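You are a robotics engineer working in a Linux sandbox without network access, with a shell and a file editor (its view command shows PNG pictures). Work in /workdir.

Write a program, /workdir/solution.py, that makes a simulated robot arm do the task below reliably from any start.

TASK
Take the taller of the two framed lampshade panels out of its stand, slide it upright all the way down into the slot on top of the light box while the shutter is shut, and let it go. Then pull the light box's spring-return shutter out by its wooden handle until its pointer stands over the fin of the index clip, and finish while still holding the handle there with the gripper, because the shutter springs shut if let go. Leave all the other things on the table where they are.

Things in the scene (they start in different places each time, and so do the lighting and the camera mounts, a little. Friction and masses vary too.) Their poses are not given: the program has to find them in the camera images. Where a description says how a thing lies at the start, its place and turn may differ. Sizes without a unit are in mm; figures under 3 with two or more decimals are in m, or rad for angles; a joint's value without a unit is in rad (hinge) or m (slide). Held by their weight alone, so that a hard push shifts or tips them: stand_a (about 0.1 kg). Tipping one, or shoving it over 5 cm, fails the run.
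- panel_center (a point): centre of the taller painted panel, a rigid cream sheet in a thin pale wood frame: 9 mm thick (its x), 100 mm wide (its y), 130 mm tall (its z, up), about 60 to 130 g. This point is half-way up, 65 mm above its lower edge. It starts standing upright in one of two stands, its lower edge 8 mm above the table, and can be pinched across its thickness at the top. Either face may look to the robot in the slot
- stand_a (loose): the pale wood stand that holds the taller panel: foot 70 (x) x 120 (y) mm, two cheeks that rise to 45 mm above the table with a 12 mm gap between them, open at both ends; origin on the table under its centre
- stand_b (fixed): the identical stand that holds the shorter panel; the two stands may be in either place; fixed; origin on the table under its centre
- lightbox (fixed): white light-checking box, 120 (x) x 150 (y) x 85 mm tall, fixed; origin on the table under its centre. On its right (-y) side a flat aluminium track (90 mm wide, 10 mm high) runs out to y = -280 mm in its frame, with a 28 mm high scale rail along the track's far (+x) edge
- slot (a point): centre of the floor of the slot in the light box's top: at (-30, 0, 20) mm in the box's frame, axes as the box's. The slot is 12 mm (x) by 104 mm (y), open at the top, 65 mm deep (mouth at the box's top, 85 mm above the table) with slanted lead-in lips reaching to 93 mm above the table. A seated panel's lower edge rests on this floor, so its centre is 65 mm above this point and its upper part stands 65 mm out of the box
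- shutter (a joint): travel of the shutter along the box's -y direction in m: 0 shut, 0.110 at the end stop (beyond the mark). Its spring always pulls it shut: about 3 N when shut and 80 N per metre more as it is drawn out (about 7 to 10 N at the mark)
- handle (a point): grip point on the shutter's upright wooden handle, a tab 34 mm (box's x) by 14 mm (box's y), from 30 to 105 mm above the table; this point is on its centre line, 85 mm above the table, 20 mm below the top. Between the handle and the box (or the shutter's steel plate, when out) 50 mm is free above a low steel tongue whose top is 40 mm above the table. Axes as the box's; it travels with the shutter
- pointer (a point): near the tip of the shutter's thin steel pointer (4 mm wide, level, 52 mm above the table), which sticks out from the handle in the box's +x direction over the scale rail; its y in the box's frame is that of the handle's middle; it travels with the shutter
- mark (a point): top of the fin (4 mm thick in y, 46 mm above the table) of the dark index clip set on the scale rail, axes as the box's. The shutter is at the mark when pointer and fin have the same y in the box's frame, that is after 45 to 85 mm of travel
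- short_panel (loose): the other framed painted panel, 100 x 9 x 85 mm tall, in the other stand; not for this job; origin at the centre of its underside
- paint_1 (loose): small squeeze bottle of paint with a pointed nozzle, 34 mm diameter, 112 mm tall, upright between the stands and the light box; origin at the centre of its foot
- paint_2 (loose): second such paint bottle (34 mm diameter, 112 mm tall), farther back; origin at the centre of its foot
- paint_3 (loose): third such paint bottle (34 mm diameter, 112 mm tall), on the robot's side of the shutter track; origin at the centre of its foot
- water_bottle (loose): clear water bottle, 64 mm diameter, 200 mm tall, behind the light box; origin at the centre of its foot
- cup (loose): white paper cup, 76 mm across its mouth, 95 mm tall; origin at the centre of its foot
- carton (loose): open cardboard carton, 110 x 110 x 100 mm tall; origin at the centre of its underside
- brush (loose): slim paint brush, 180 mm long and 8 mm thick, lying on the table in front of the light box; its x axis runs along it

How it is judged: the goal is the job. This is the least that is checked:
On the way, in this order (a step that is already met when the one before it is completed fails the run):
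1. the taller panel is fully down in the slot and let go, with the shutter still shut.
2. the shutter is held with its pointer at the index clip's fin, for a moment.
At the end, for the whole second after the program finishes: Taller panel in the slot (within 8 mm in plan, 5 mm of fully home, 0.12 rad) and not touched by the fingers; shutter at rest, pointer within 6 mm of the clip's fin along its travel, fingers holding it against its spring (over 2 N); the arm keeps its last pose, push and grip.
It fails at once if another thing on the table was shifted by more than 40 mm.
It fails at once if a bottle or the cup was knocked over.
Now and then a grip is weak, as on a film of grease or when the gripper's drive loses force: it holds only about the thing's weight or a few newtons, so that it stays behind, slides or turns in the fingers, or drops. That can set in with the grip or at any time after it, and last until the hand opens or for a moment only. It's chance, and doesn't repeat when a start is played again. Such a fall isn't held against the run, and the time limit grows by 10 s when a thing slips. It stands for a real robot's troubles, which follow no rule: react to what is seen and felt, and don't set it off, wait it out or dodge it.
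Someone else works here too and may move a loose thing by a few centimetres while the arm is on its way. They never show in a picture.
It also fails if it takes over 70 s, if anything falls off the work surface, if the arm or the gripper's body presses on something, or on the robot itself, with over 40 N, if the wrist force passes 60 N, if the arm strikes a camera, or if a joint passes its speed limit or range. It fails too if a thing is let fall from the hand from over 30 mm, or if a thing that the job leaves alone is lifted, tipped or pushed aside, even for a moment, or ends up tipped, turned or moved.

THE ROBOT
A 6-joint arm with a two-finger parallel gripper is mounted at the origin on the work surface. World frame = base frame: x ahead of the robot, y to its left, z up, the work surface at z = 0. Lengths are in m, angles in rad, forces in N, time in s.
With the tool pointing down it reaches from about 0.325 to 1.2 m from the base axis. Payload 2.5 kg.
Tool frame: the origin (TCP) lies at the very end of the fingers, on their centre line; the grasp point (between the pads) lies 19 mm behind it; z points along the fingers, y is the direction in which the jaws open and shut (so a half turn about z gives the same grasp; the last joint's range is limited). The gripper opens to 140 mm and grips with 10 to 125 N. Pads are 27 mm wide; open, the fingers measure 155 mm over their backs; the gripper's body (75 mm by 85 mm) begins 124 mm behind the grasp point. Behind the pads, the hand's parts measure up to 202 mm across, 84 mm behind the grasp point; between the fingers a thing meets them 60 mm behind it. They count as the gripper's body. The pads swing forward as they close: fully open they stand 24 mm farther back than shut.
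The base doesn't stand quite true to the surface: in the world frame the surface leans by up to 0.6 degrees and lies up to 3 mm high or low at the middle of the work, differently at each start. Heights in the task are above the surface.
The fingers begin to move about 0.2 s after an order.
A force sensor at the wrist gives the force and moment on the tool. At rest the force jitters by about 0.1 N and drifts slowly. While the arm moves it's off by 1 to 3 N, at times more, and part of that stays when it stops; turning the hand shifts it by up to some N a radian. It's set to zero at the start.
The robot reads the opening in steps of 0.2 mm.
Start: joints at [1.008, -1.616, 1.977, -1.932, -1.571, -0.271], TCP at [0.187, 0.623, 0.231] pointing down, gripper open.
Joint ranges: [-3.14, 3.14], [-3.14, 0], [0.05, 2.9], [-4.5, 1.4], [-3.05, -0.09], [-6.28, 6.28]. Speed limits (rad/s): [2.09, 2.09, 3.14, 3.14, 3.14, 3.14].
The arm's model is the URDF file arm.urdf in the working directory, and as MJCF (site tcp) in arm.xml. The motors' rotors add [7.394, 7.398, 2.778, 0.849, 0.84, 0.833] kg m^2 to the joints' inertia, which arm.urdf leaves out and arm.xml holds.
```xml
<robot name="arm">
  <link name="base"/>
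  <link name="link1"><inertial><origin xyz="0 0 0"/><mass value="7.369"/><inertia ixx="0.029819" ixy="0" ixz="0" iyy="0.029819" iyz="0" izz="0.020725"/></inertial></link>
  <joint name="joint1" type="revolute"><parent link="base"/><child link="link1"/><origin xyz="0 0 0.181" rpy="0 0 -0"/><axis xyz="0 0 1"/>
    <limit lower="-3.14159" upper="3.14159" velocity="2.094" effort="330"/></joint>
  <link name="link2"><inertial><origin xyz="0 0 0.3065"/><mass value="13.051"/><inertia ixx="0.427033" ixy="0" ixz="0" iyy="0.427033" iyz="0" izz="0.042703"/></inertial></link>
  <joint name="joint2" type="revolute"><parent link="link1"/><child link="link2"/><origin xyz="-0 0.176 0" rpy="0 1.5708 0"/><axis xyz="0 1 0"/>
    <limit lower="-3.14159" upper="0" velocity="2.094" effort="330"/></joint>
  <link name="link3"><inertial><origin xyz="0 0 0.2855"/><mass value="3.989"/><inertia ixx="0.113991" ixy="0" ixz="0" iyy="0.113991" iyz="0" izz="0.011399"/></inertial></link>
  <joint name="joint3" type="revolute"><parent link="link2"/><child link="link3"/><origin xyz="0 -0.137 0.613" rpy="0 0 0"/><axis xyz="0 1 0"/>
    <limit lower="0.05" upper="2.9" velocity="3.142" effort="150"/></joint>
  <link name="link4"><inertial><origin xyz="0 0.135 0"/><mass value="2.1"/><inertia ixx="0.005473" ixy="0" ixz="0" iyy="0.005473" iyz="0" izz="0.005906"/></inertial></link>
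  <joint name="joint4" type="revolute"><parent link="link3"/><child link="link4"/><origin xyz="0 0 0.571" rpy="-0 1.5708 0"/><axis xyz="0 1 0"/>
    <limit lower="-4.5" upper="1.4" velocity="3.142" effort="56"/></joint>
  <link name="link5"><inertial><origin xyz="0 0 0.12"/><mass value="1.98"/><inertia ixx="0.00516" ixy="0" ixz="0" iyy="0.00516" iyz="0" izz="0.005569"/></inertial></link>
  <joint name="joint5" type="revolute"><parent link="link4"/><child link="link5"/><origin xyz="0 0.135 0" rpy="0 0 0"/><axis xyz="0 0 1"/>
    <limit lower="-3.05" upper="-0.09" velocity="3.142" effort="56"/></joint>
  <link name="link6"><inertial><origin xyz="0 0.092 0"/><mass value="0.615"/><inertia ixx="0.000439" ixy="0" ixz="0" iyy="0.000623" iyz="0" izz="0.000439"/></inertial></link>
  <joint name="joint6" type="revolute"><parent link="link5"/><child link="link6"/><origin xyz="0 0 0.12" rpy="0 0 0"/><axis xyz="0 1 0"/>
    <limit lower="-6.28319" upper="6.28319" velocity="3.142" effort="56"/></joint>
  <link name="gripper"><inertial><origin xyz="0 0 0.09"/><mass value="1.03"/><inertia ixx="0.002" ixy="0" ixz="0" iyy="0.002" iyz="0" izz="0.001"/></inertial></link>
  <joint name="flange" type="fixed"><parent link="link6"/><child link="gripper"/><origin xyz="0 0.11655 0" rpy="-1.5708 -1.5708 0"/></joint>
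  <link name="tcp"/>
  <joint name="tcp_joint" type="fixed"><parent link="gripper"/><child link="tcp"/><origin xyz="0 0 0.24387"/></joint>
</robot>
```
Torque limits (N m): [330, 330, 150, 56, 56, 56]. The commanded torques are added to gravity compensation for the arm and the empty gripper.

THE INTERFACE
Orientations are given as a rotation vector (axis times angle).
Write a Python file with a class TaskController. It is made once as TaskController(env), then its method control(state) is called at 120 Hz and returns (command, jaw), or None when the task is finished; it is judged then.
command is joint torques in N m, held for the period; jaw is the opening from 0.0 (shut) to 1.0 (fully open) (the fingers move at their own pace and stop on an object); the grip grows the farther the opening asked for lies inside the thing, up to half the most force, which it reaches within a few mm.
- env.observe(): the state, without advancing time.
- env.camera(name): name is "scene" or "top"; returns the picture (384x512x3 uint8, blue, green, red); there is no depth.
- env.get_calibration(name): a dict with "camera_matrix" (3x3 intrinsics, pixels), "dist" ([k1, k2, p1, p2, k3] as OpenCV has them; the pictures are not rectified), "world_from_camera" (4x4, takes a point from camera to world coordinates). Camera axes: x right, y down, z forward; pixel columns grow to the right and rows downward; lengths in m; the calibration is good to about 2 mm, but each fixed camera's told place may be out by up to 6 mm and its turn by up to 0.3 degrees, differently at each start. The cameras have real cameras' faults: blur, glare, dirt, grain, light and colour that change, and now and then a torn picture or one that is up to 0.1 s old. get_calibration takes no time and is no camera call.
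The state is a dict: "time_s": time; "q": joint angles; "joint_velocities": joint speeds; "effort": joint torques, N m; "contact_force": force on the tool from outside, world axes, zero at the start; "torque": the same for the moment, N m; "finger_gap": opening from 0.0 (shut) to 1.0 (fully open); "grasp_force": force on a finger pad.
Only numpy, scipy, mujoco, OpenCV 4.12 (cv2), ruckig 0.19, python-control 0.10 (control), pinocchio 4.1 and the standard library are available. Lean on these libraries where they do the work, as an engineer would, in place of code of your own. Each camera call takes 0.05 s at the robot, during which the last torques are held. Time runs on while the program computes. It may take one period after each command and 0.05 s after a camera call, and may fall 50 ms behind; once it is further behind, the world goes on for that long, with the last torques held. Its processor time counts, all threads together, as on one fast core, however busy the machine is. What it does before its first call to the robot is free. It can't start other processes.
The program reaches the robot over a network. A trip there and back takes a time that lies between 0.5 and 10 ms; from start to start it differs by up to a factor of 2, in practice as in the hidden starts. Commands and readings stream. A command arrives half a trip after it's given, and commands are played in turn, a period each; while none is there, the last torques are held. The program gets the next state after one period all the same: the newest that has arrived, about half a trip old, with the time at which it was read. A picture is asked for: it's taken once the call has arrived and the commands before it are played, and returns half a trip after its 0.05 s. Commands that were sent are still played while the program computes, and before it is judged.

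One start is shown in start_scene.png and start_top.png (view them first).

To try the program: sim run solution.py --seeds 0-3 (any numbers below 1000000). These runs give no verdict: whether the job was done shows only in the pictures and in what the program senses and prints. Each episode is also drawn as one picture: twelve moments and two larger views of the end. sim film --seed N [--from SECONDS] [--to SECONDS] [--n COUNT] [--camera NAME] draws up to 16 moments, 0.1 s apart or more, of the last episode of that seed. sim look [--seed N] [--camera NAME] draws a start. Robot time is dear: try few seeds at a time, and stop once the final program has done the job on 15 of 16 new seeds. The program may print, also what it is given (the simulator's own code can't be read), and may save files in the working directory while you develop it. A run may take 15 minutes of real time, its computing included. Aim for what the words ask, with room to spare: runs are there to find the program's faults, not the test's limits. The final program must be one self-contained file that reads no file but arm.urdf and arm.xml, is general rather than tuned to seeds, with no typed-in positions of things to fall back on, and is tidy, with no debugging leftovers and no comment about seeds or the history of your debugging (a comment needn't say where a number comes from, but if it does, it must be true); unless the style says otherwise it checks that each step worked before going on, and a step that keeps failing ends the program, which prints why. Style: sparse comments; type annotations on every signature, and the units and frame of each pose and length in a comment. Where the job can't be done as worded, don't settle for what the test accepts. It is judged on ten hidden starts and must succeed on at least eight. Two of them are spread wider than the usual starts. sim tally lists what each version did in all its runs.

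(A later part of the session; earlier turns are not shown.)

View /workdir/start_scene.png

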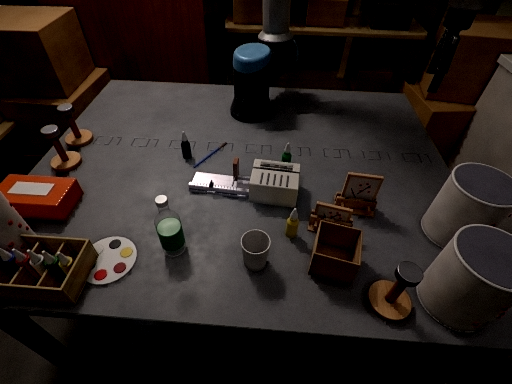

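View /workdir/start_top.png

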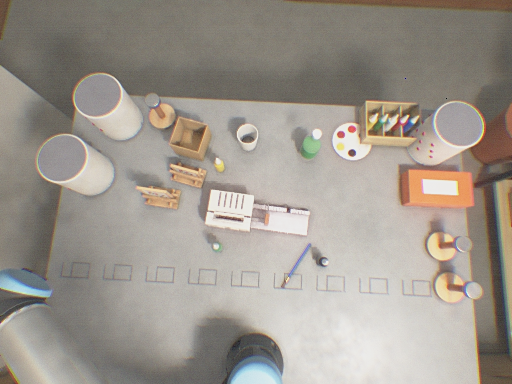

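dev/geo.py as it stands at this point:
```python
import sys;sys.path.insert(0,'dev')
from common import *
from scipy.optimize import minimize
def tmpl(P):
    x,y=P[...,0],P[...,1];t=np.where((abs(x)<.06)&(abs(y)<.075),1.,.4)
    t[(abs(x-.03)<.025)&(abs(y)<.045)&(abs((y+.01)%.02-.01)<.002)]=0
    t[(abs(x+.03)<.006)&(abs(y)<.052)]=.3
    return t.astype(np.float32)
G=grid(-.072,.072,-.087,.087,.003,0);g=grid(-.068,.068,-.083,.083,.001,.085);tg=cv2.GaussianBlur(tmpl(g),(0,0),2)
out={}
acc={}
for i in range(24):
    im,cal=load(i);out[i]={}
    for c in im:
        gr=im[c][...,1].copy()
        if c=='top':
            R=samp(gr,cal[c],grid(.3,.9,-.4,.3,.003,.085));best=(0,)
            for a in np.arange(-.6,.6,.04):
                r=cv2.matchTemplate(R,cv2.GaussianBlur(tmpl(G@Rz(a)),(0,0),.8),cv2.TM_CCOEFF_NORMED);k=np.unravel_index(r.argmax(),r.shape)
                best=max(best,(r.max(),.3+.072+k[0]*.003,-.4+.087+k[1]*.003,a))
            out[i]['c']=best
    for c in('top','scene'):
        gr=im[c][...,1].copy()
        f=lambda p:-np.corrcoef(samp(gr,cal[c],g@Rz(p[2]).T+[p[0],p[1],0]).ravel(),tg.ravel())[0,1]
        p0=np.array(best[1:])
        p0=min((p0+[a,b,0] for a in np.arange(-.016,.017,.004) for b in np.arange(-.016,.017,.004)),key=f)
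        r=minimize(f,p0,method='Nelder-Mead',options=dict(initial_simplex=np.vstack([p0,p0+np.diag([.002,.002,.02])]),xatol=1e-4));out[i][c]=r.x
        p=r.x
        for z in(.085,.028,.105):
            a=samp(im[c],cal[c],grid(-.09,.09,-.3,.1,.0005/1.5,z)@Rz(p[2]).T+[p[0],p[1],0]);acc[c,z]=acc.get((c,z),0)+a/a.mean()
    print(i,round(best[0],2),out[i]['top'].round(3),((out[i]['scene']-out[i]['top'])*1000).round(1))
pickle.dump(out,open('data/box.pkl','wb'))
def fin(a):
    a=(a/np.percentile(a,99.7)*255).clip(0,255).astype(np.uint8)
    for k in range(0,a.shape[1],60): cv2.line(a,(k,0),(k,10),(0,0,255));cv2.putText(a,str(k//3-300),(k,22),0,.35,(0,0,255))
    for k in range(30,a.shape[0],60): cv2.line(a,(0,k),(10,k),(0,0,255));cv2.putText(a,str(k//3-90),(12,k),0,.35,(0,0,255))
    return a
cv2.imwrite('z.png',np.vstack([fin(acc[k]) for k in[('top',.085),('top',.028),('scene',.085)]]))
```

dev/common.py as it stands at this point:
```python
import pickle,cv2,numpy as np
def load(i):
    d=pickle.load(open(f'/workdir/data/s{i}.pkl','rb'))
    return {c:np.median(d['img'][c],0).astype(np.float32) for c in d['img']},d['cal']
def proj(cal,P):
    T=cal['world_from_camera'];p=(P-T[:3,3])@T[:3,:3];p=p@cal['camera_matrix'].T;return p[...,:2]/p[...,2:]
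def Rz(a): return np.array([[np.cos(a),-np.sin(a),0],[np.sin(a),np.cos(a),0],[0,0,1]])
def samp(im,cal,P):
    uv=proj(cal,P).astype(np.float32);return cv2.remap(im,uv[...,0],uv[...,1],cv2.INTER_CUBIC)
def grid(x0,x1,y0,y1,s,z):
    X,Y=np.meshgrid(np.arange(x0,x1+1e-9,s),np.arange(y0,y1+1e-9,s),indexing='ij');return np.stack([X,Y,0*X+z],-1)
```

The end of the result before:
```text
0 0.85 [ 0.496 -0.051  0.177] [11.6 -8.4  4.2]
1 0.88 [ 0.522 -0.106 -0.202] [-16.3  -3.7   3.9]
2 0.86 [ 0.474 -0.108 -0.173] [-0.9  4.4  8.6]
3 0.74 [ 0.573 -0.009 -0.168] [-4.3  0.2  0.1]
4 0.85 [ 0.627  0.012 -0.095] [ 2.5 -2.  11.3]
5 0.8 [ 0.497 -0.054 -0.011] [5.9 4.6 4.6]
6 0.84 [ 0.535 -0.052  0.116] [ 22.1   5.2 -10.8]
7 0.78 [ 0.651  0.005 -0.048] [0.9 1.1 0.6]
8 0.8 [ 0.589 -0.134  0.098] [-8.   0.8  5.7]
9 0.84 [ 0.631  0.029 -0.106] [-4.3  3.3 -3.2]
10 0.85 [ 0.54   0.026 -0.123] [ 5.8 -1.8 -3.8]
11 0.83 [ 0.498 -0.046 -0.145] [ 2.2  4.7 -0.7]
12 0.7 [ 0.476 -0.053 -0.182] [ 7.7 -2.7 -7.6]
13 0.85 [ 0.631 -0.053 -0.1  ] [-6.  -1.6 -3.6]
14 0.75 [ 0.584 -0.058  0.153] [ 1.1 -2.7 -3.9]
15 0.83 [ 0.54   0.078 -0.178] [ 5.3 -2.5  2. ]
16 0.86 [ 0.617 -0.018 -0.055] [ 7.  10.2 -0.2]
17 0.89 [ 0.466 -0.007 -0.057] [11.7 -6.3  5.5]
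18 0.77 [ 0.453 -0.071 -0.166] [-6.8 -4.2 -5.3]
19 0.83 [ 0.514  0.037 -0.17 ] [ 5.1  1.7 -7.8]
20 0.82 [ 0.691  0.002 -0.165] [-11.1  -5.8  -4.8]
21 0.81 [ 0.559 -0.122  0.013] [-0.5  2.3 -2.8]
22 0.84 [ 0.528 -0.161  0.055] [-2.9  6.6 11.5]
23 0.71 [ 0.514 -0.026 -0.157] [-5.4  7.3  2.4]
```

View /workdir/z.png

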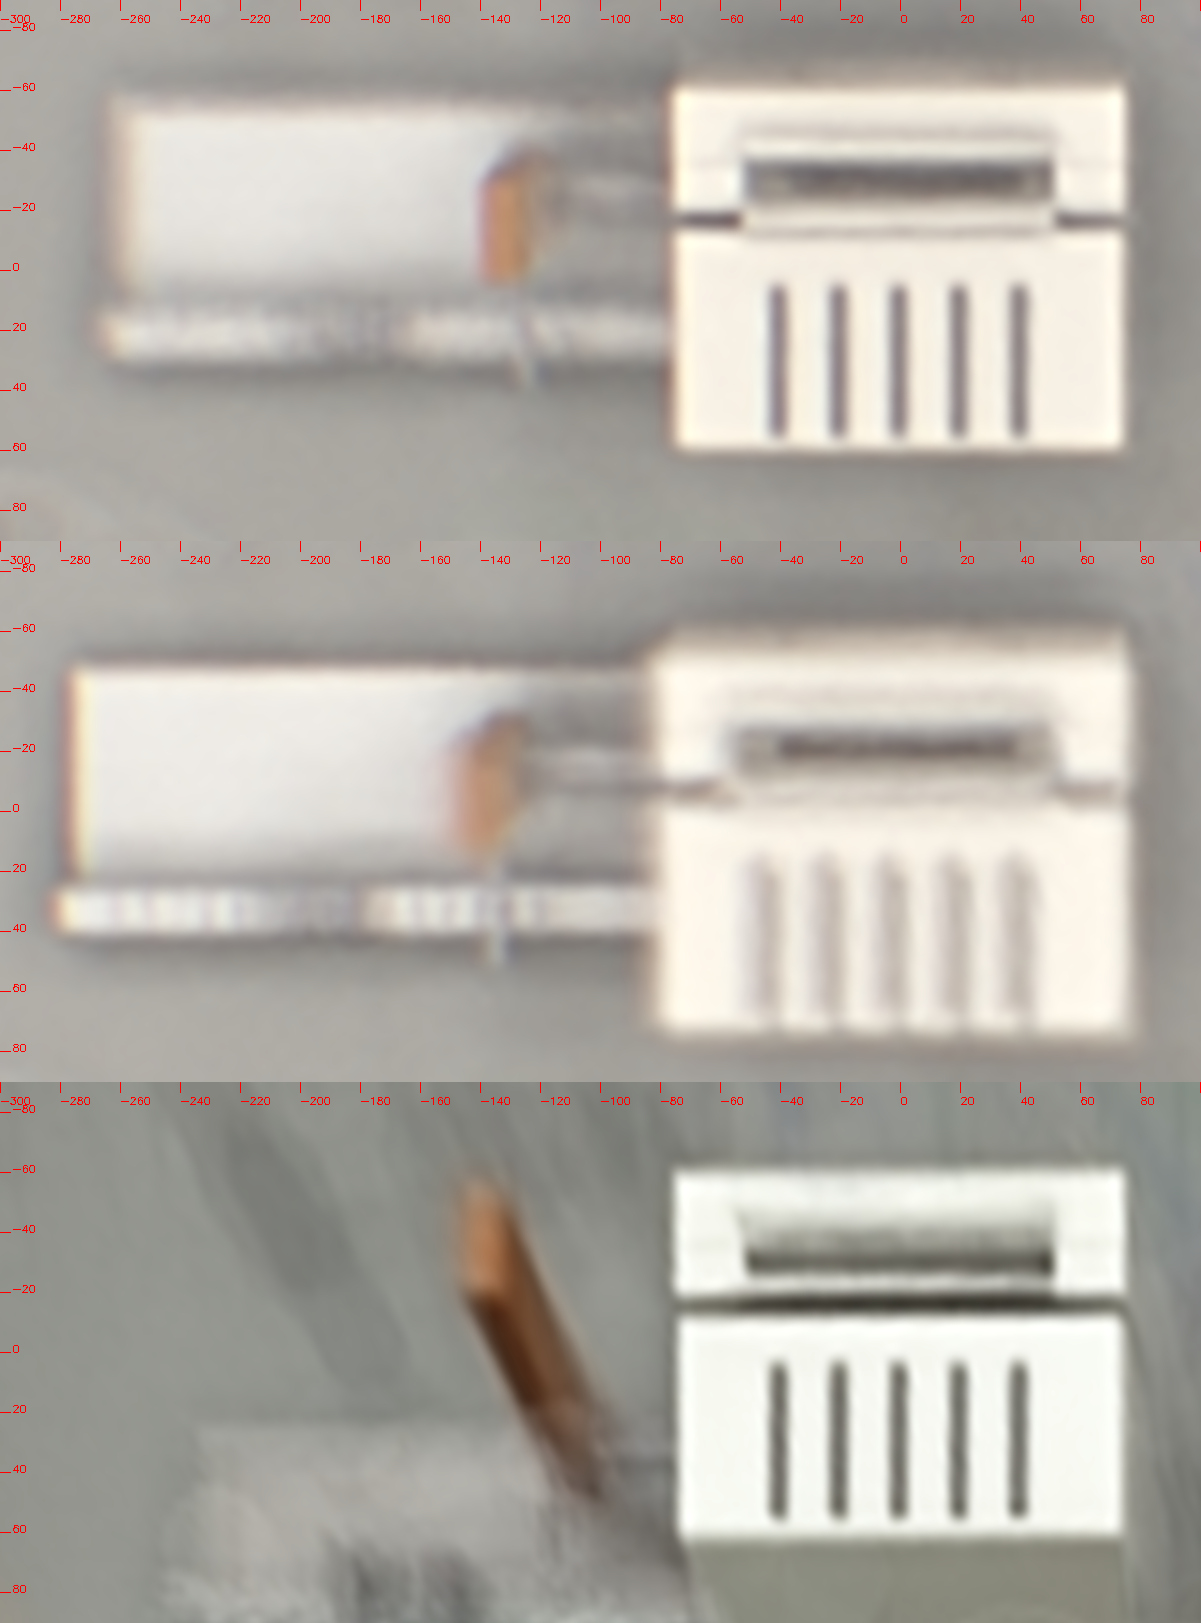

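```bash
cd /workdir; cat > dev/vision.py <<'E'
from __future__ import annotations

from collections.abc import Callable, Generator
from dataclasses import dataclass
from typing import Any

import cv2
import mujoco
import numpy as np
from ruckig import InputParameter, Ruckig, Trajectory
from scipy.optimize import minimize
from scipy.spatial.transform import Rotation

Array = np.ndarray

# Lengths are in m and angles in rad. A "pose" is a 4x4 matrix, world from object.
# Light box frame: origin on the table under its centre.
BOX_HALF = np.array([0.060, 0.075])
BOX_TOP = 0.085
LIP_TOP = 0.093
SLOT = np.array([-0.030, 0.0, 0.020])
HANDLE = np.array([-0.016, -0.132, 0.085])
HANDLE_HALF = np.array([0.017, 0.007])
HANDLE_TOP = 0.105
CLIP_X, CLIP_Z = 0.033, 0.035
TRAVEL_RANGE = (0.045, 0.085)
# Panel frame: origin at the middle of its lower edge, x across its thickness, z up.
PANEL_THICK, PANEL_WIDE, PANEL_TALL, SHORT_TALL = 0.009, 0.100, 0.130, 0.085
FRAME_BAR = 0.007
# Stand frame: origin on the table under its centre.
STAND_FLOOR, STAND_TOP = 0.008, 0.045
# Part of the table that is searched: world x from, x to, y from, y to.
WORK_AREA = (0.25, 0.95, -0.45, 0.60)


class Failure(Exception):
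    """A step of the job could not be done."""


def pose(xyz: Any = (0.0, 0.0, 0.0), yaw: float = 0.0, roll: float = 0.0, pitch: float = 0.0) -> Array:
    """Pose at xyz (m), turned about z, then its own y, then its own x (rad)."""
    out = np.eye(4)
    out[:3, :3] = Rotation.from_euler("ZYX", [yaw, pitch, roll]).as_matrix()
    out[:3, 3] = xyz
    return out


def apply(frame: Array, points: Any) -> Array:
    return np.asarray(points) @ frame[:3, :3].T + frame[:3, 3]


def yaw_of(frame: Array) -> float:
    return float(np.arctan2(-frame[0, 1], frame[1, 1]))


def on_table(p: Array) -> Array:
    """Pose for p = (world x, world y, yaw)."""
    return pose((p[0], p[1], 0.0), p[2])


def grid(first: Array, second: Array, z: float) -> Array:
    x, y = np.meshgrid(first, second, indexing="ij")
    return np.stack([x, y, np.full_like(x, z)], axis=-1)


def span(half: float, step: float) -> Array:
    return np.arange(-round(half / step), round(half / step) + 1) * step


def inside(value: Array, half: float, soft: float) -> Array:
    """1 for |value| < half and 0 beyond, with an edge that is `soft` wide."""
    return np.clip((half - np.abs(value)) / soft + 0.5, 0.0, 1.0)


def correlate(samples: Array, template: Array) -> Array:
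    """Normalised correlation along the last axis."""
    a = samples - samples.mean(axis=-1, keepdims=True)
    b = template - template.mean()
    return a @ b / (np.linalg.norm(a, axis=-1) * np.linalg.norm(b) + 1e-9)


class View:
    """A white-balanced picture with its calibration; points are in the world frame, m."""

    def __init__(self, frames: list[Array], calibration: dict[str, Array]) -> None:
        self.matrix = np.asarray(calibration["camera_matrix"])
        self.frame = np.array(calibration["world_from_camera"])
        picture = np.median(np.array(frames), axis=0).astype(np.float32)
        if np.any(calibration["dist"]):
            picture = cv2.undistort(picture, self.matrix, np.asarray(calibration["dist"]))
        x0, x1, y0, y1 = WORK_AREA
        table = self.sample(picture, grid(np.arange(x0, x1, 0.02), np.arange(y0, y1, 0.02), 0.0))
        table = table.reshape(-1, 3) + 1.0
        tint = np.median(table / table.mean(axis=1, keepdims=True), axis=0)
        self.colour = (picture / (tint * np.median(table))).astype(np.float32)
        blue, self.grey, red = cv2.split(self.colour)
        self.wood = np.clip((red - blue) / (red + blue + 0.1), 0.0, 0.35)

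    def project(self, points: Array) -> Array:
        p = (points - self.frame[:3, 3]) @ (self.frame[:3, :3] @ self.matrix.T)
        return p[..., :2] / p[..., 2:]

    def sample(self, picture: Array, points: Array) -> Array:
        """Values of a picture at an (n, m, 3) array of points."""
        pixels = self.project(points).astype(np.float32)
        return cv2.remap(picture, pixels, None, cv2.INTER_LINEAR, borderMode=cv2.BORDER_REPLICATE)

    def search(self, picture: Array, template: Callable[[Array], Array], half: float, z: float,
               yaws: Array) -> tuple[Array, Array]:
        """Best score, and the (x, y, yaw) giving it, of a level template at height z all over the work area."""
        step = 0.004
        x0, x1, y0, y1 = WORK_AREA
        plane = grid(np.arange(x0 - half, x1 + half, step), np.arange(y0 - half, y1 + half, step), z)
        flat = self.sample(picture, plane)
        patch = grid(span(half, step), span(half, step), 0.0)
        scores = np.array([cv2.matchTemplate(flat, template(apply(pose(yaw=-a), patch)).astype(np.float32),
                                             cv2.TM_CCOEFF_NORMED) for a in yaws])
        edge = len(patch) // 2
        places = plane[edge:-edge, edge:-edge].copy()
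        places[..., 2] = yaws[scores.argmax(axis=0)]
        return scores.max(axis=0), places


def box_top(points: Array) -> Array:
    """Brightness of the light box's top at points of its frame: five vents, the slot and a groove."""
    x, y, soft = points[..., 0], points[..., 1], 0.005
    vents = inside(x - 0.030, 0.025, soft) * inside(y, 0.045, soft) * inside((y + 0.01) % 0.02 - 0.01, 0.002, soft)
    slot = inside(x - SLOT[0], 0.006, soft) * inside(y, 0.052, soft)
    groove = inside(x + 0.016, 0.0015, soft) * (1.0 - inside(y, 0.052, soft))
    return 0.4 + inside(x, BOX_HALF[0], soft) * inside(y, BOX_HALF[1], soft) * (0.6 - 0.7 * (vents + slot + groove))


def fit_box(view: View, guess: Array) -> tuple[Array, float]:
    """The box's (x, y, yaw) as one camera has it, within 30 mm of a guess, and the match's score."""
    patch = grid(span(0.068, 0.002), span(0.082, 0.002), BOX_TOP)
    template = box_top(patch).ravel()

    def cost(p: Array) -> float:
        return -float(correlate(view.sample(view.grey, apply(on_table(p), patch)).ravel(), template))

    start = min((guess + (x, y, 0.0) for x in span(0.03, 0.005) for y in span(0.02, 0.005)), key=cost)
    simplex = np.vstack([start, start + np.diag([0.002, 0.002, 0.02])])
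    best = minimize(cost, start, method="Nelder-Mead", options={"initial_simplex": simplex, "xatol": 2e-4})
    return best.x, -best.fun


def find_box(top: View) -> tuple[Array, float]:
    scores, places = top.search(top.grey, box_top, 0.084, BOX_TOP, span(0.8, 0.08))
    return fit_box(top, places[np.unravel_index(scores.argmax(), scores.shape)])


def find_clip(view: View, box: Array) -> tuple[float, float]:
    """Shutter travel (m) that brings the pointer to the dark clip on the rail, and the match's score."""
    travels = np.arange(TRAVEL_RANGE[0] - 0.01, TRAVEL_RANGE[1] + 0.01, 0.00025)
    along = span(0.016, 0.001)
    patch = grid(CLIP_X + span(0.004, 0.002), HANDLE[1] + along, CLIP_Z)
    points = patch.reshape(1, -1, 3) - travels[:, None, None] * (0.0, 1.0, 0.0)
    profiles = view.sample(view.grey, apply(box, points)).reshape(len(travels), -1, len(along)).mean(axis=1)
    template = -inside(along, 0.006, 0.005)
    best = int(np.argmax(np.log(profiles + 0.05) @ (template - template.mean())))
    return float(travels[best]), float(correlate(profiles[best], template))


@dataclass
class Face:
    corners: Array  # (4, 3), object frame
    normal: Array
    shade: int  # faces with the same number look alike; 0 is the background
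    rank: tuple[int, float]  # layer from the table up, and x of the part's middle: they fix the drawing order


def cuboid(x: tuple[float, float], y: tuple[float, float], z: tuple[float, float], shade: int,
           layer: int) -> list[Face]:
    """The six faces of a block, which take the shades `shade` to `shade` + 2."""
    bounds, faces = np.array([x, y, z]), []
    for axis in range(3):
        for side in (0, 1):
            ends = np.roll([(side, 0, 0), (side, 1, 0), (side, 1, 1), (side, 0, 1)], axis, axis=1)
            faces.append(Face(bounds[np.arange(3), ends], np.eye(3)[axis] * (2 * side - 1), shade + axis,
                              (layer, sum(x) / 2)))
    return faces


SHADES = 14


def panel_model(height: float, lift: float = 0.0) -> list[Face]:
    x, y, bar = PANEL_THICK / 2, PANEL_WIDE / 2, FRAME_BAR
    sheet = cuboid((-x, x), (bar - y, y - bar), (lift + bar, lift + height - bar), 4, 1)[:2]
    return cuboid((-x, x), (-y, y), (lift, lift + height), 1, 1) + sheet


CH,GX,GY,GZ=0.014,0.030,(0.035,0.045),0.026
def stand_model(height: float) -> list[Face]:
    """A stand with a panel of this height in it."""
    faces = cuboid((-0.035, 0.035), (-0.06, 0.06), (0.0, STAND_FLOOR), 5, 0) + panel_model(height, STAND_FLOOR)
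    for side in (-1, 1):
        faces += cuboid(sorted((side * 0.006, side * CH)), (-0.06, 0.06), (STAND_FLOOR, STAND_TOP), 8, 1)
        for y in ((-GY[1], -GY[0]), GY):
            faces += cuboid(sorted((side * CH, side * GX)), y, (STAND_FLOOR, GZ), 11, 1)
    return faces


class ModelFit:
    """Draws a block model into a window of a view and moves it until drawing and picture agree."""

    FINE = 4

    def __init__(self, view: View, faces: list[Face], near: Array, hidden: list[Array] = ()) -> None:
        """near: the model's rough pose. hidden: point sets (world) whose hulls block the camera's view."""
        self.view = view
        eye = apply(np.linalg.inv(near), view.frame[:3, 3])
        seen = [f for f in faces if f.normal @ (eye - f.corners[0]) > 0]
        seen.sort(key=lambda f: (f.rank[0], -abs(f.rank[1] - eye[0])))
        self.corners = np.array([f.corners for f in seen])
        self.shades = [f.shade for f in seen]
        pixels = view.project(apply(near, self.corners)).reshape(-1, 2)
        limit = np.array(view.grey.shape[::-1])
        self.origin = np.clip(pixels.min(axis=0).astype(int) - 7, 0, limit - 8)
        end = np.clip(pixels.max(axis=0).astype(int) + 8, self.origin + 8, limit)
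        window = np.s_[self.origin[1]:end[1], self.origin[0]:end[0]]
        self.colour, self.wood = np.sqrt(view.colour[window] + 0.02), view.wood[window]
        self.size = self.wood.shape
        self.visible = np.ones(self.size, np.uint8)
        for points in hidden:
            cv2.fillConvexPoly(self.visible, cv2.convexHull(np.int32(view.project(points) - self.origin + 0.5)), 0)
        cells = np.arange(self.wood.size).reshape(self.size) * SHADES
        self.cells = cells.repeat(self.FINE, axis=0).repeat(self.FINE, axis=1)

    def cover(self, frame: Array) -> Array:
        """Share of each pixel that each shade fills, (rows, columns, SHADES)."""
        pixels = (self.view.project(apply(frame, self.corners)) - self.origin + 0.5) * self.FINE - 0.5
        labels = np.zeros(self.cells.shape, np.uint8)
        for polygon, shade in zip(np.int32(np.round(pixels * 16)), self.shades):
            cv2.fillConvexPoly(labels, polygon, shade, shift=4)
        counts = np.bincount((self.cells + labels).ravel(), minlength=self.wood.size * SHADES)
        return cv2.GaussianBlur(counts.reshape(*self.size, SHADES).astype(np.float32) / self.FINE**2, (5, 5), 0.6)

    def score(self, frame: Array) -> float:
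        """Correlation of where wood is drawn with where wood is seen."""
        cover = self.cover(frame)
        near = (cv2.erode(cover[..., 0], np.ones((7, 7))) < 0.5) & (self.visible > 0)
        if near.sum() < 50:
            return 0.0
        return float(correlate(self.wood[near], (1.0 - cover[..., 0] - cover[..., 4])[near]))

    def step(self, place: Callable[[Array], Array], p: Array, deltas: Array) -> Array:
        """One robust Gauss-Newton step on the parameters p of the pose place(p)."""
        cover = self.cover(place(p))
        clear = ((cover[..., 0] > 0.97) & (self.visible > 0)).astype(np.float32)[..., None]
        sums = cv2.GaussianBlur(np.concatenate([self.colour * clear, clear], axis=-1), (0, 0), 1.5)
        used = (cover[..., 0] < 0.995) & (self.visible > 0)
        behind = ((sums[..., :3] + 1e-5) / (sums[..., 3:] + 1e-5))[used]
        shares = cover[used][:, 1:].astype(float)
        target = self.colour[used] - cover[used][:, :1] * behind
        slopes = [(self.cover(place(p + d)) - self.cover(place(p - d)))[used] / 2 for d in np.diag(deltas)]
        weights = np.ones((len(target), 1))
        for _ in range(2):
            normal = shares.T @ (weights * shares) + 0.01 * np.eye(SHADES - 1)
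            colours = np.linalg.solve(normal, shares.T @ (weights * target) + 0.01)
            errors = target - shares @ colours
            size = np.linalg.norm(errors, axis=1, keepdims=True)
            weights = 1.0 / (1.0 + (size / (2.5 * np.median(size) + 1e-6))**2)
        jacobian = np.stack([(s[:, 1:] @ colours + s[:, :1] * behind) * np.sqrt(weights) for s in slopes], axis=-1)
        change = np.linalg.lstsq(jacobian.reshape(-1, len(p)), (errors * np.sqrt(weights)).ravel(), rcond=1e-3)[0]
        return p + np.clip(change, -3.0, 3.0) * deltas

    def refine(self, place: Callable[[Array], Array], p: Array, deltas: Array) -> Generator[None, None, Array]:
        for _ in range(14):
            last, p = p, self.step(place, p, deltas)
            yield
            if np.all(np.abs(p - last) < 0.06 * deltas):
                break
        return p


PLAN_DELTAS = np.array([0.001, 0.001, 0.02])
E
cat > dev/t1.py <<'E'
import sys;sys.path.insert(0,'dev')
from vision import *
import pickle,time
def run(g):
    try:
        while 1: next(g)
    except StopIteration as e: return e.value
def views(i):
    d=pickle.load(open(f'/workdir/data/s{i}.pkl','rb'));return [View(d['img'][c],d['cal'][c]) for c in('top','scene')]
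def stand_t(p): return inside(p[...,0],.035,.006)*inside(p[...,1],.06,.006)
def draw(v,faces,T):
    f=ModelFit(v,faces,T);c=v.project(apply(T,[0,0,.05])).astype(int)-32
    im=cv2.resize((np.sqrt(v.colour[c[1]:c[1]+64,c[0]:c[0]+64])*150).clip(0,255).astype(np.uint8),None,fx=4,fy=4,interpolation=cv2.INTER_CUBIC)
    lab=np.zeros((256,256),np.uint8)
    for q,s in zip((v.project(apply(T,f.corners))-c+.5)*4-.5,f.shades): cv2.fillConvexPoly(lab,np.int32(q*16),s,shift=4)
    im[:-1,:-1][(lab[:-1,:-1]!=lab[1:,:-1])|(lab[:-1,:-1]!=lab[:-1,1:])]=(255,0,0);return im
if __name__=='__main__':
  ims=[];res={}
  for i in range(24):
    t=time.time();top,sc=views(i);b,s=find_box(top);b2,s2=fit_box(sc,b);t1=time.time()-t
    print(i,b.round(3),round(s,2),round(s2,2),'clip',np.round(find_clip(top,on_table(b)),4),np.round(find_clip(sc,on_table(b2)),4),round(t1,2))
    S,P=top.search(top.wood,stand_t,.08,.025,span(.9,.1));out=[]
    for k in range(5):
        j=np.unravel_index(S.argmax(),S.shape);p=P[j].copy();s0=S[j];S[np.linalg.norm(P[...,:2]-p[:2],axis=-1)<.06]=-1
        for h in(.13,.085):
            m=stand_model(h);f=ModelFit(top,m,on_table(p))
            q=max((p+(x,y,0) for x in span(.009,.003) for y in span(.012,.004)),key=lambda q:f.score(on_table(q)))
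            q=run(f.refine(on_table,q,PLAN_DELTAS));a=f.score(on_table(q))
            q2=q+(b2-b)*(1,1,0);f=ModelFit(sc,m,on_table(q2));q2=max((q2+(x,y,0) for x in span(.009,.003) for y in span(.004,.004)),key=lambda q:f.score(on_table(q)))
            q2=run(f.refine(on_table,q2,PLAN_DELTAS));a2=f.score(on_table(q2))
            out.append((round(a+a2,2),round(a,2),round(a2,2),h,k,round(float(s0),2),q,q2))
    out.sort(key=lambda o:-o[0])
    for o in out[:4]: print('    ',o[:6],o[6].round(3),((o[7]-o[6]-(b2-b))*1000).round(1))
    o=[o for o in out if o[3]==.13][0];res[i]=(b,b2,o[6],o[7])
    ims+=[draw(top,stand_model(.13),on_table(o[6])),draw(sc,stand_model(.13),on_table(o[7]))]
  pickle.dump(res,open('data/res.pkl','wb'))
  cv2.imwrite('z.png',np.vstack([np.hstack(ims[r*8:r*8+8]) for r in range(6)]))
E
export OMP_NUM_THREADS=1; time python dev/t1.py
```

View /workdir/z.png

```text
0 [ 0.495 -0.051  0.177] 0.85 0.67 clip [0.064  0.9796] [0.0648 0.9512] 0.63
     (1.6, 0.93, 0.67, 0.13, 2, 0.69) [0.604 0.262 0.182] [-2.9 -3.9 -8.9]
     (1.4, 0.9, 0.5, 0.085, 0, 0.89) [0.482 0.274 0.214] [ 1.7  1.  52. ]
     (1.36, 0.76, 0.6, 0.085, 2, 0.69) [0.606 0.263 0.191] [ -4.1  -5.  -16.7]
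     (1.21, 0.86, 0.35, 0.13, 0, 0.89) [0.484 0.274 0.217] [-12.9  -8.5 -18.3]
1 [ 0.522 -0.106 -0.202] 0.89 0.67 clip [0.0463 0.955 ] [0.0465 0.9189] 0.5
     (1.7, 0.92, 0.78, 0.085, 0, 0.95) [0.495 0.206 0.12 ] [-2.4  1.5  0.3]
     (1.65, 0.78, 0.87, 0.13, 2, 0.69) [0.571 0.375 0.205] [-3.5  5.2 -5.7]
     (1.34, 0.79, 0.55, 0.13, 0, 0.95) [0.495 0.206 0.129] [-0.4  2.  -2. ]
     (1.24, 0.48, 0.76, 0.085, 2, 0.69) [0.582 0.387 0.228] [-11.2  -8.2 -10.9]
2 [ 0.474 -0.108 -0.173] 0.89 0.66 clip [0.0538 0.8596] [0.0495 0.8859] 0.57
     (1.77, 0.86, 0.91, 0.13, 1, 0.78) [0.529 0.249 0.295] [-4.7 -0.5  5.5]
     (1.51, 0.81, 0.69, 0.085, 0, 0.86) [ 0.626  0.35  -0.051] [-7.8 -2.7  4.8]
     (1.44, 0.63, 0.8, 0.085, 1, 0.78) [0.526 0.247 0.273] [-0.7  2.5 23.3]
     (1.16, 0.64, 0.51, 0.13, 0, 0.86) [ 0.625  0.35  -0.051] [-7.  -1.2 -1.1]
3 [ 0.573 -0.009 -0.171] 0.78 0.52 clip [0.067  0.9627] [0.0703 0.9035] 0.56
     (1.82, 0.92, 0.9, 0.13, 1, 0.87) [0.455 0.389 0.121] [-6.3  5.7 -5.9]
     (1.8, 0.93, 0.87, 0.085, 0, 0.93) [0.575 0.247 0.594] [ 0.   4.3 -2.9]
     (1.61, 0.82, 0.79, 0.085, 1, 0.87) [0.453 0.388 0.11 ] [-2.9  3.5  1.1]
     (1.24, 0.64, 0.6, 0.13, 0, 0.93) [0.568 0.24  0.595] [ 7.  11.8 -6.7]
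4 [ 0.626  0.012 -0.097] 0.89 0.76 clip [0.0663 0.9727] [0.0663 0.9293] 0.56
     (1.56, 0.89, 0.67, 0.13, 0, 0.92) [0.524 0.23  0.308] [-3.1 -0.   6.8]
     (1.52, 0.86, 0.66, 0.085, 0, 0.92) [0.524 0.231 0.308] [-2.6 -0.2  5.2]
     (1.46, 0.8, 0.65, 0.085, 1, 0.91) [0.575 0.391 0.386] [-5.1  0.6  6.6]
     (1.02, 0.53, 0.5, 0.13, 1, 0.91) [0.575 0.39  0.389] [-4.4  1.4  5.2]
5 [ 0.496 -0.055 -0.015] 0.86 0.66 clip [0.0553 0.9584] [0.053  0.9226] 0.55
     (1.68, 0.86, 0.82, 0.085, 1, 0.91) [0.505 0.378 0.372] [-2.3  0.1 -8.2]
     (1.64, 0.88, 0.77, 0.13, 0, 0.92) [0.483 0.21  0.116] [ -0.4   1.5 -38.6]
     (1.39, 0.74, 0.65, 0.085, 0, 0.92) [0.489 0.215 0.144] [ -6.3  -3.  -65.4]
     (1.21, 0.53, 0.68, 0.13, 1, 0.91) [0.496 0.37  0.357] [7.  7.5 6.2]
6 [ 0.535 -0.052  0.113] 0.86 0.43 clip [0.0665 0.9563] [0.0658 0.917 ] 0.57
     (1.55, 0.91, 0.64, 0.085, 0, 0.96) [0.485 0.169 0.042] [-8.8 -5.7 35. ]
     (1.54, 0.92, 0.62, 0.13, 1, 0.87) [ 0.616  0.316 -0.294] [-9.8 -3.8 34.4]
     (1.36, 0.73, 0.63, 0.085, 1, 0.87) [ 0.625  0.321 -0.298] [-21.6  -4.8 -16.8]
     (1.27, 0.73, 0.54, 0.13, 0, 0.96) [0.482 0.162 0.048] [-2.7 -0.5 18. ]
7 [ 0.65   0.005 -0.049] 0.81 0.63 clip [0.0578 0.9671] [0.0573 0.9344] 0.63
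     (1.38, 0.85, 0.53, 0.085, 0, 0.94) [0.47  0.23  0.007] [ 12.6  -1.5 -28.2]
     (1.38, 0.81, 0.57, 0.13, 1, 0.79) [ 0.607  0.24  -0.202] [ 3.8 -1.4  7.2]
     (1.38, 0.84, 0.54, 0.085, 1, 0.79) [ 0.613  0.24  -0.195] [ -1.4   0.  -10.1]
     (1.24, 0.77, 0.47, 0.13, 0, 0.94) [ 0.477  0.231 -0.003] [-16.8  -2.8   2.9]
8 [ 0.588 -0.135  0.101] 0.82 0.65 clip [0.0478 0.9287] [0.0453 0.9469] 0.58
     (1.61, 0.85, 0.76, 0.13, 1, 0.84) [ 0.5    0.323 -0.007] [-0.5 -1.3 25.6]
     (1.54, 0.78, 0.76, 0.085, 1, 0.84) [ 0.501  0.323 -0.012] [-4.4 -1.6  9.5]
     (1.5, 0.88, 0.62, 0.085, 0, 0.91) [ 0.586  0.173 -0.311] [ 2.2 -0.7 12. ]
     (1.31, 0.77, 0.54, 0.13, 0, 0.91) [ 0.59   0.172 -0.32 ] [-11.9   2.9  62.2]
9 [ 0.63   0.029 -0.107] 0.87 0.75 clip [0.0475 0.9647] [0.0473 0.9408] 0.56
     (1.77, 0.91, 0.86, 0.13, 1, 0.91) [ 0.529  0.277 -0.215] [ 0.8  2.2 -7.3]
     (1.68, 0.9, 0.78, 0.085, 0, 0.92) [0.668 0.26  0.127] [ -0.3   0.2 -17.4]
     (1.59, 0.9, 0.69, 0.085, 1, 0.91) [ 0.53   0.278 -0.233] [2.1 1.  4.9]
     (1.15, 0.63, 0.52, 0.13, 0, 0.92) [0.667 0.259 0.115] [ 2.6  3.8 -9. ]
10 [ 0.54   0.026 -0.127] 0.9 0.67 clip [0.0715 0.9668] [0.071  0.9256] 0.58
     (1.72, 0.87, 0.85, 0.13, 1, 0.8) [0.545 0.379 0.287] [ 3.2 -3.7 22.7]
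     (1.66, 0.91, 0.76, 0.085, 0, 0.95) [0.552 0.216 0.024] [ 1.1  0.2 11.3]
     (1.47, 0.69, 0.78, 0.085, 1, 0.8) [0.545 0.376 0.293] [ 4.5 -2.6 -3. ]
     (1.3, 0.76, 0.54, 0.13, 0, 0.95) [0.552 0.216 0.016] [ 2.1 -0.3 24.2]
11 [ 0.498 -0.046 -0.146] 0.85 0.56 clip [0.0768 0.9523] [0.0743 0.9699] 0.54
     (1.65, 0.93, 0.72, 0.085, 0, 0.83) [0.458 0.209 0.27 ] [-0. -1. 44.]
     (1.62, 0.92, 0.7, 0.13, 2, 0.77) [0.553 0.284 0.268] [-2.5  1.3  9.7]
     (1.51, 0.88, 0.64, 0.085, 2, 0.77) [0.554 0.284 0.269] [-3.1  1.3 12.1]
     (1.34, 0.86, 0.48, 0.13, 0, 0.83) [0.458 0.209 0.273] [ 5.8 -1.6 59. ]
12 [ 0.476 -0.054 -0.186] 0.76 0.6 clip [0.045  0.9768] [0.045  0.9481] 0.57
     (1.57, 0.91, 0.65, 0.13, 1, 0.86) [0.49  0.381 0.206] [ 2.5 -2.1 16.1]
     (1.49, 0.8, 0.69, 0.085, 1, 0.86) [0.489 0.381 0.2  ] [ 2.6 -2.  16.6]
     (1.4, 0.85, 0.55, 0.085, 0, 0.94) [ 0.427  0.224 -0.083] [  3.6   3.7 -39.1]
     (1.19, 0.77, 0.42, 0.13, 0, 0.94) [ 0.434  0.225 -0.107] [-18.1   1.4  34.7]
13 [ 0.631 -0.053 -0.101] 0.9 0.57 clip [0.0453 0.9579] [0.0425 0.9283] 0.56
     (1.62, 0.91, 0.71, 0.085, 0, 0.96) [ 0.613  0.148 -0.077] [ 0.6 -1.5  5.6]
     (1.62, 0.88, 0.74, 0.085, 1, 0.93) [ 0.414  0.263 -0.152] [ 0.1 -2.4 13.9]
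     (1.61, 0.87, 0.74, 0.13, 1, 0.93) [ 0.414  0.263 -0.15 ] [ 0.6 -3.9 17.4]
     (1.31, 0.76, 0.55, 0.13, 0, 0.96) [ 0.612  0.148 -0.074] [ 2.  -0.8 -0.7]
14 [ 0.584 -0.058  0.15 ] 0.79 0.68 clip [0.0613 0.9936] [0.059  0.9766] 0.58
     (1.67, 0.81, 0.86, 0.085, 0, 0.88) [0.374 0.395 0.562] [  5.8   0.6 -10. ]
     (1.64, 0.88, 0.77, 0.13, 1, 0.8) [0.592 0.317 0.125] [ 0.8  0.1 22.7]
     (1.24, 0.55, 0.69, 0.13, 0, 0.88) [0.371 0.388 0.562] [  9.8   7.4 -10.8]
     (1.07, 0.47, 0.6, 0.085, 1, 0.8) [0.603 0.327 0.133] [-10.2 -11.5  62. ]
15 [ 0.54   0.078 -0.18 ] 0.89 0.77 clip [0.076  0.9823] [0.0725 0.9216] 0.62
     (1.77, 0.91, 0.86, 0.085, 0, 0.88) [0.571 0.329 0.126] [-2.4 -0.5  0.7]
     (1.71, 0.88, 0.83, 0.13, 1, 0.81) [0.47  0.249 0.343] [-1.   0.3 14.6]
     (1.52, 0.79, 0.73, 0.085, 1, 0.81) [0.468 0.249 0.338] [ 0.7  2.1 14.3]
     (1.25, 0.67, 0.58, 0.085, 4, 0.46) [0.567 0.358 0.161] [ -0.8 -14.  -36.8]
16 [ 0.616 -0.019 -0.058] 0.9 0.76 clip [0.0825 0.9922] [0.0795 0.8805] 0.64
     (1.61, 0.88, 0.72, 0.13, 1, 0.9) [ 0.486  0.242 -0.068] [ 2.4 -2.8  8. ]
     (1.6, 0.9, 0.7, 0.085, 0, 0.92) [0.658 0.183 0.156] [ 1.6 -4.1 12.8]
     (1.58, 0.88, 0.7, 0.085, 1, 0.9) [ 0.486  0.242 -0.07 ] [ 2.6 -0.5  5.1]
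     (1.11, 0.61, 0.5, 0.13, 0, 0.92) [0.658 0.183 0.155] [-12.4  -3.5  16.1]
17 [ 0.466 -0.007 -0.059] 0.93 0.77 clip [0.066  0.9349] [0.066  0.9345] 0.58
     (1.67, 0.88, 0.78, 0.085, 0, 0.94) [0.369 0.278 0.022] [-3.2 -2.5 25.4]
     (1.64, 0.95, 0.69, 0.13, 2, 0.69) [0.658 0.198 0.013] [-3.5  1.2  7.8]
     (1.46, 0.85, 0.61, 0.13, 0, 0.94) [0.368 0.277 0.019] [-2.3 -1.9 16. ]
     (1.33, 0.73, 0.59, 0.085, 2, 0.69) [0.665 0.201 0.037] [-8.4 -2.2 17.8]
18 [ 0.453 -0.071 -0.167] 0.83 0.65 clip [0.0515 0.986 ] [0.0525 0.9018] 0.67
     (1.69, 0.85, 0.84, 0.13, 1, 0.93) [ 0.464  0.285 -0.046] [-1.   1.2 16.6]
     (1.67, 0.89, 0.78, 0.085, 1, 0.93) [ 0.466  0.285 -0.05 ] [-2.2  1.2 17.8]
     (1.66, 0.91, 0.75, 0.085, 0, 0.93) [0.629 0.283 0.239] [-1.1  1.  20.1]
     (1.09, 0.51, 0.58, 0.13, 0, 0.93) [0.62  0.274 0.235] [ 9.  11.5 27.7]
19 [ 0.514  0.036 -0.171] 0.88 0.62 clip [0.0595 0.9786] [0.0593 0.9207] 0.59
     (1.66, 0.93, 0.73, 0.13, 1, 0.83) [ 0.556  0.311 -0.23 ] [-2.2 -0.5  8.6]
     (1.57, 0.85, 0.72, 0.085, 1, 0.83) [ 0.557  0.311 -0.235] [-2.1 -2.  12.2]
     (1.28, 0.79, 0.49, 0.085, 0, 0.86) [0.426 0.386 0.331] [ 1.9  1.  -8.8]
     (1.12, 0.8, 0.32, 0.13, 0, 0.86) [0.428 0.385 0.351] [-14.1   1.6 226.7]
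20 [ 0.69   0.001 -0.167] 0.86 0.78 clip [0.0453 0.9728] [0.059 0.439] 0.59
     (1.74, 0.88, 0.86, 0.085, 0, 0.9) [0.508 0.416 0.318] [-0.5  1.9  4.3]
     (1.4, 0.87, 0.53, 0.13, 1, 0.89) [ 0.571  0.269 -0.114] [ 0.6 -0.8 10. ]
     (1.27, 0.84, 0.43, 0.085, 1, 0.89) [ 0.57   0.266 -0.076] [ -5.1   3.3 -63.3]
     (1.19, 0.58, 0.61, 0.13, 0, 0.9) [0.499 0.412 0.3  ] [ 8.4  7.  27.1]
21 [ 0.559 -0.122  0.009] 0.85 0.65 clip [0.0808 0.9595] [0.081  0.9436] 0.64
     (1.26, 0.85, 0.41, 0.085, 0, 0.93) [ 0.528  0.287 -0.264] [  4.1  -6.7 -17.6]
     (1.25, 0.85, 0.4, 0.13, 1, 0.92) [ 0.366  0.234 -0.041] [  7.7   0.  -20.1]
     (1.19, 0.86, 0.33, 0.085, 1, 0.92) [ 0.367  0.235 -0.043] [  7.4   0.9 -53.4]
     (0.98, 0.72, 0.27, 0.13, 0, 0.93) [ 0.532  0.277 -0.278] [  5.    2.5 -35.2]
22 [ 0.528 -0.161  0.054] 0.87 0.64 clip [0.0438 0.9542] [0.0418 0.9297] 0.56
     (1.66, 0.84, 0.81, 0.085, 0, 0.94) [0.44  0.318 0.18 ] [  2.5  -2.3 -20.4]
     (1.6, 0.87, 0.73, 0.13, 2, 0.64) [ 0.646  0.193 -0.017] [ 2.2 -1.6 -6.8]
     (1.33, 0.65, 0.68, 0.13, 0, 0.94) [0.435 0.31  0.194] [  8.    6.6 -34.9]
     (1.21, 0.64, 0.57, 0.085, 2, 0.64) [0.643 0.191 0.052] [-2.6  0.5 -9.7]
23 [ 0.514 -0.026 -0.157] 0.78 0.74 clip [0.05   0.9814] [0.0483 0.9405] 0.61
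     (1.74, 0.89, 0.84, 0.13, 1, 0.92) [ 0.525  0.282 -0.085] [ 2.5  1.4 -6.6]
     (1.59, 0.82, 0.77, 0.085, 1, 0.92) [ 0.529  0.28  -0.17 ] [-0.7  2.  77.5]
     (1.23, 0.87, 0.36, 0.085, 0, 0.94) [0.407 0.356 0.045] [ -3.1  -2.4 137.2]
     (1.05, 0.73, 0.32, 0.13, 0, 0.94) [0.412 0.357 0.07 ] [ -9.2  -1.3 110.2]

real	1m55.477s
user	1m49.806s
sys	0m1.119s
```

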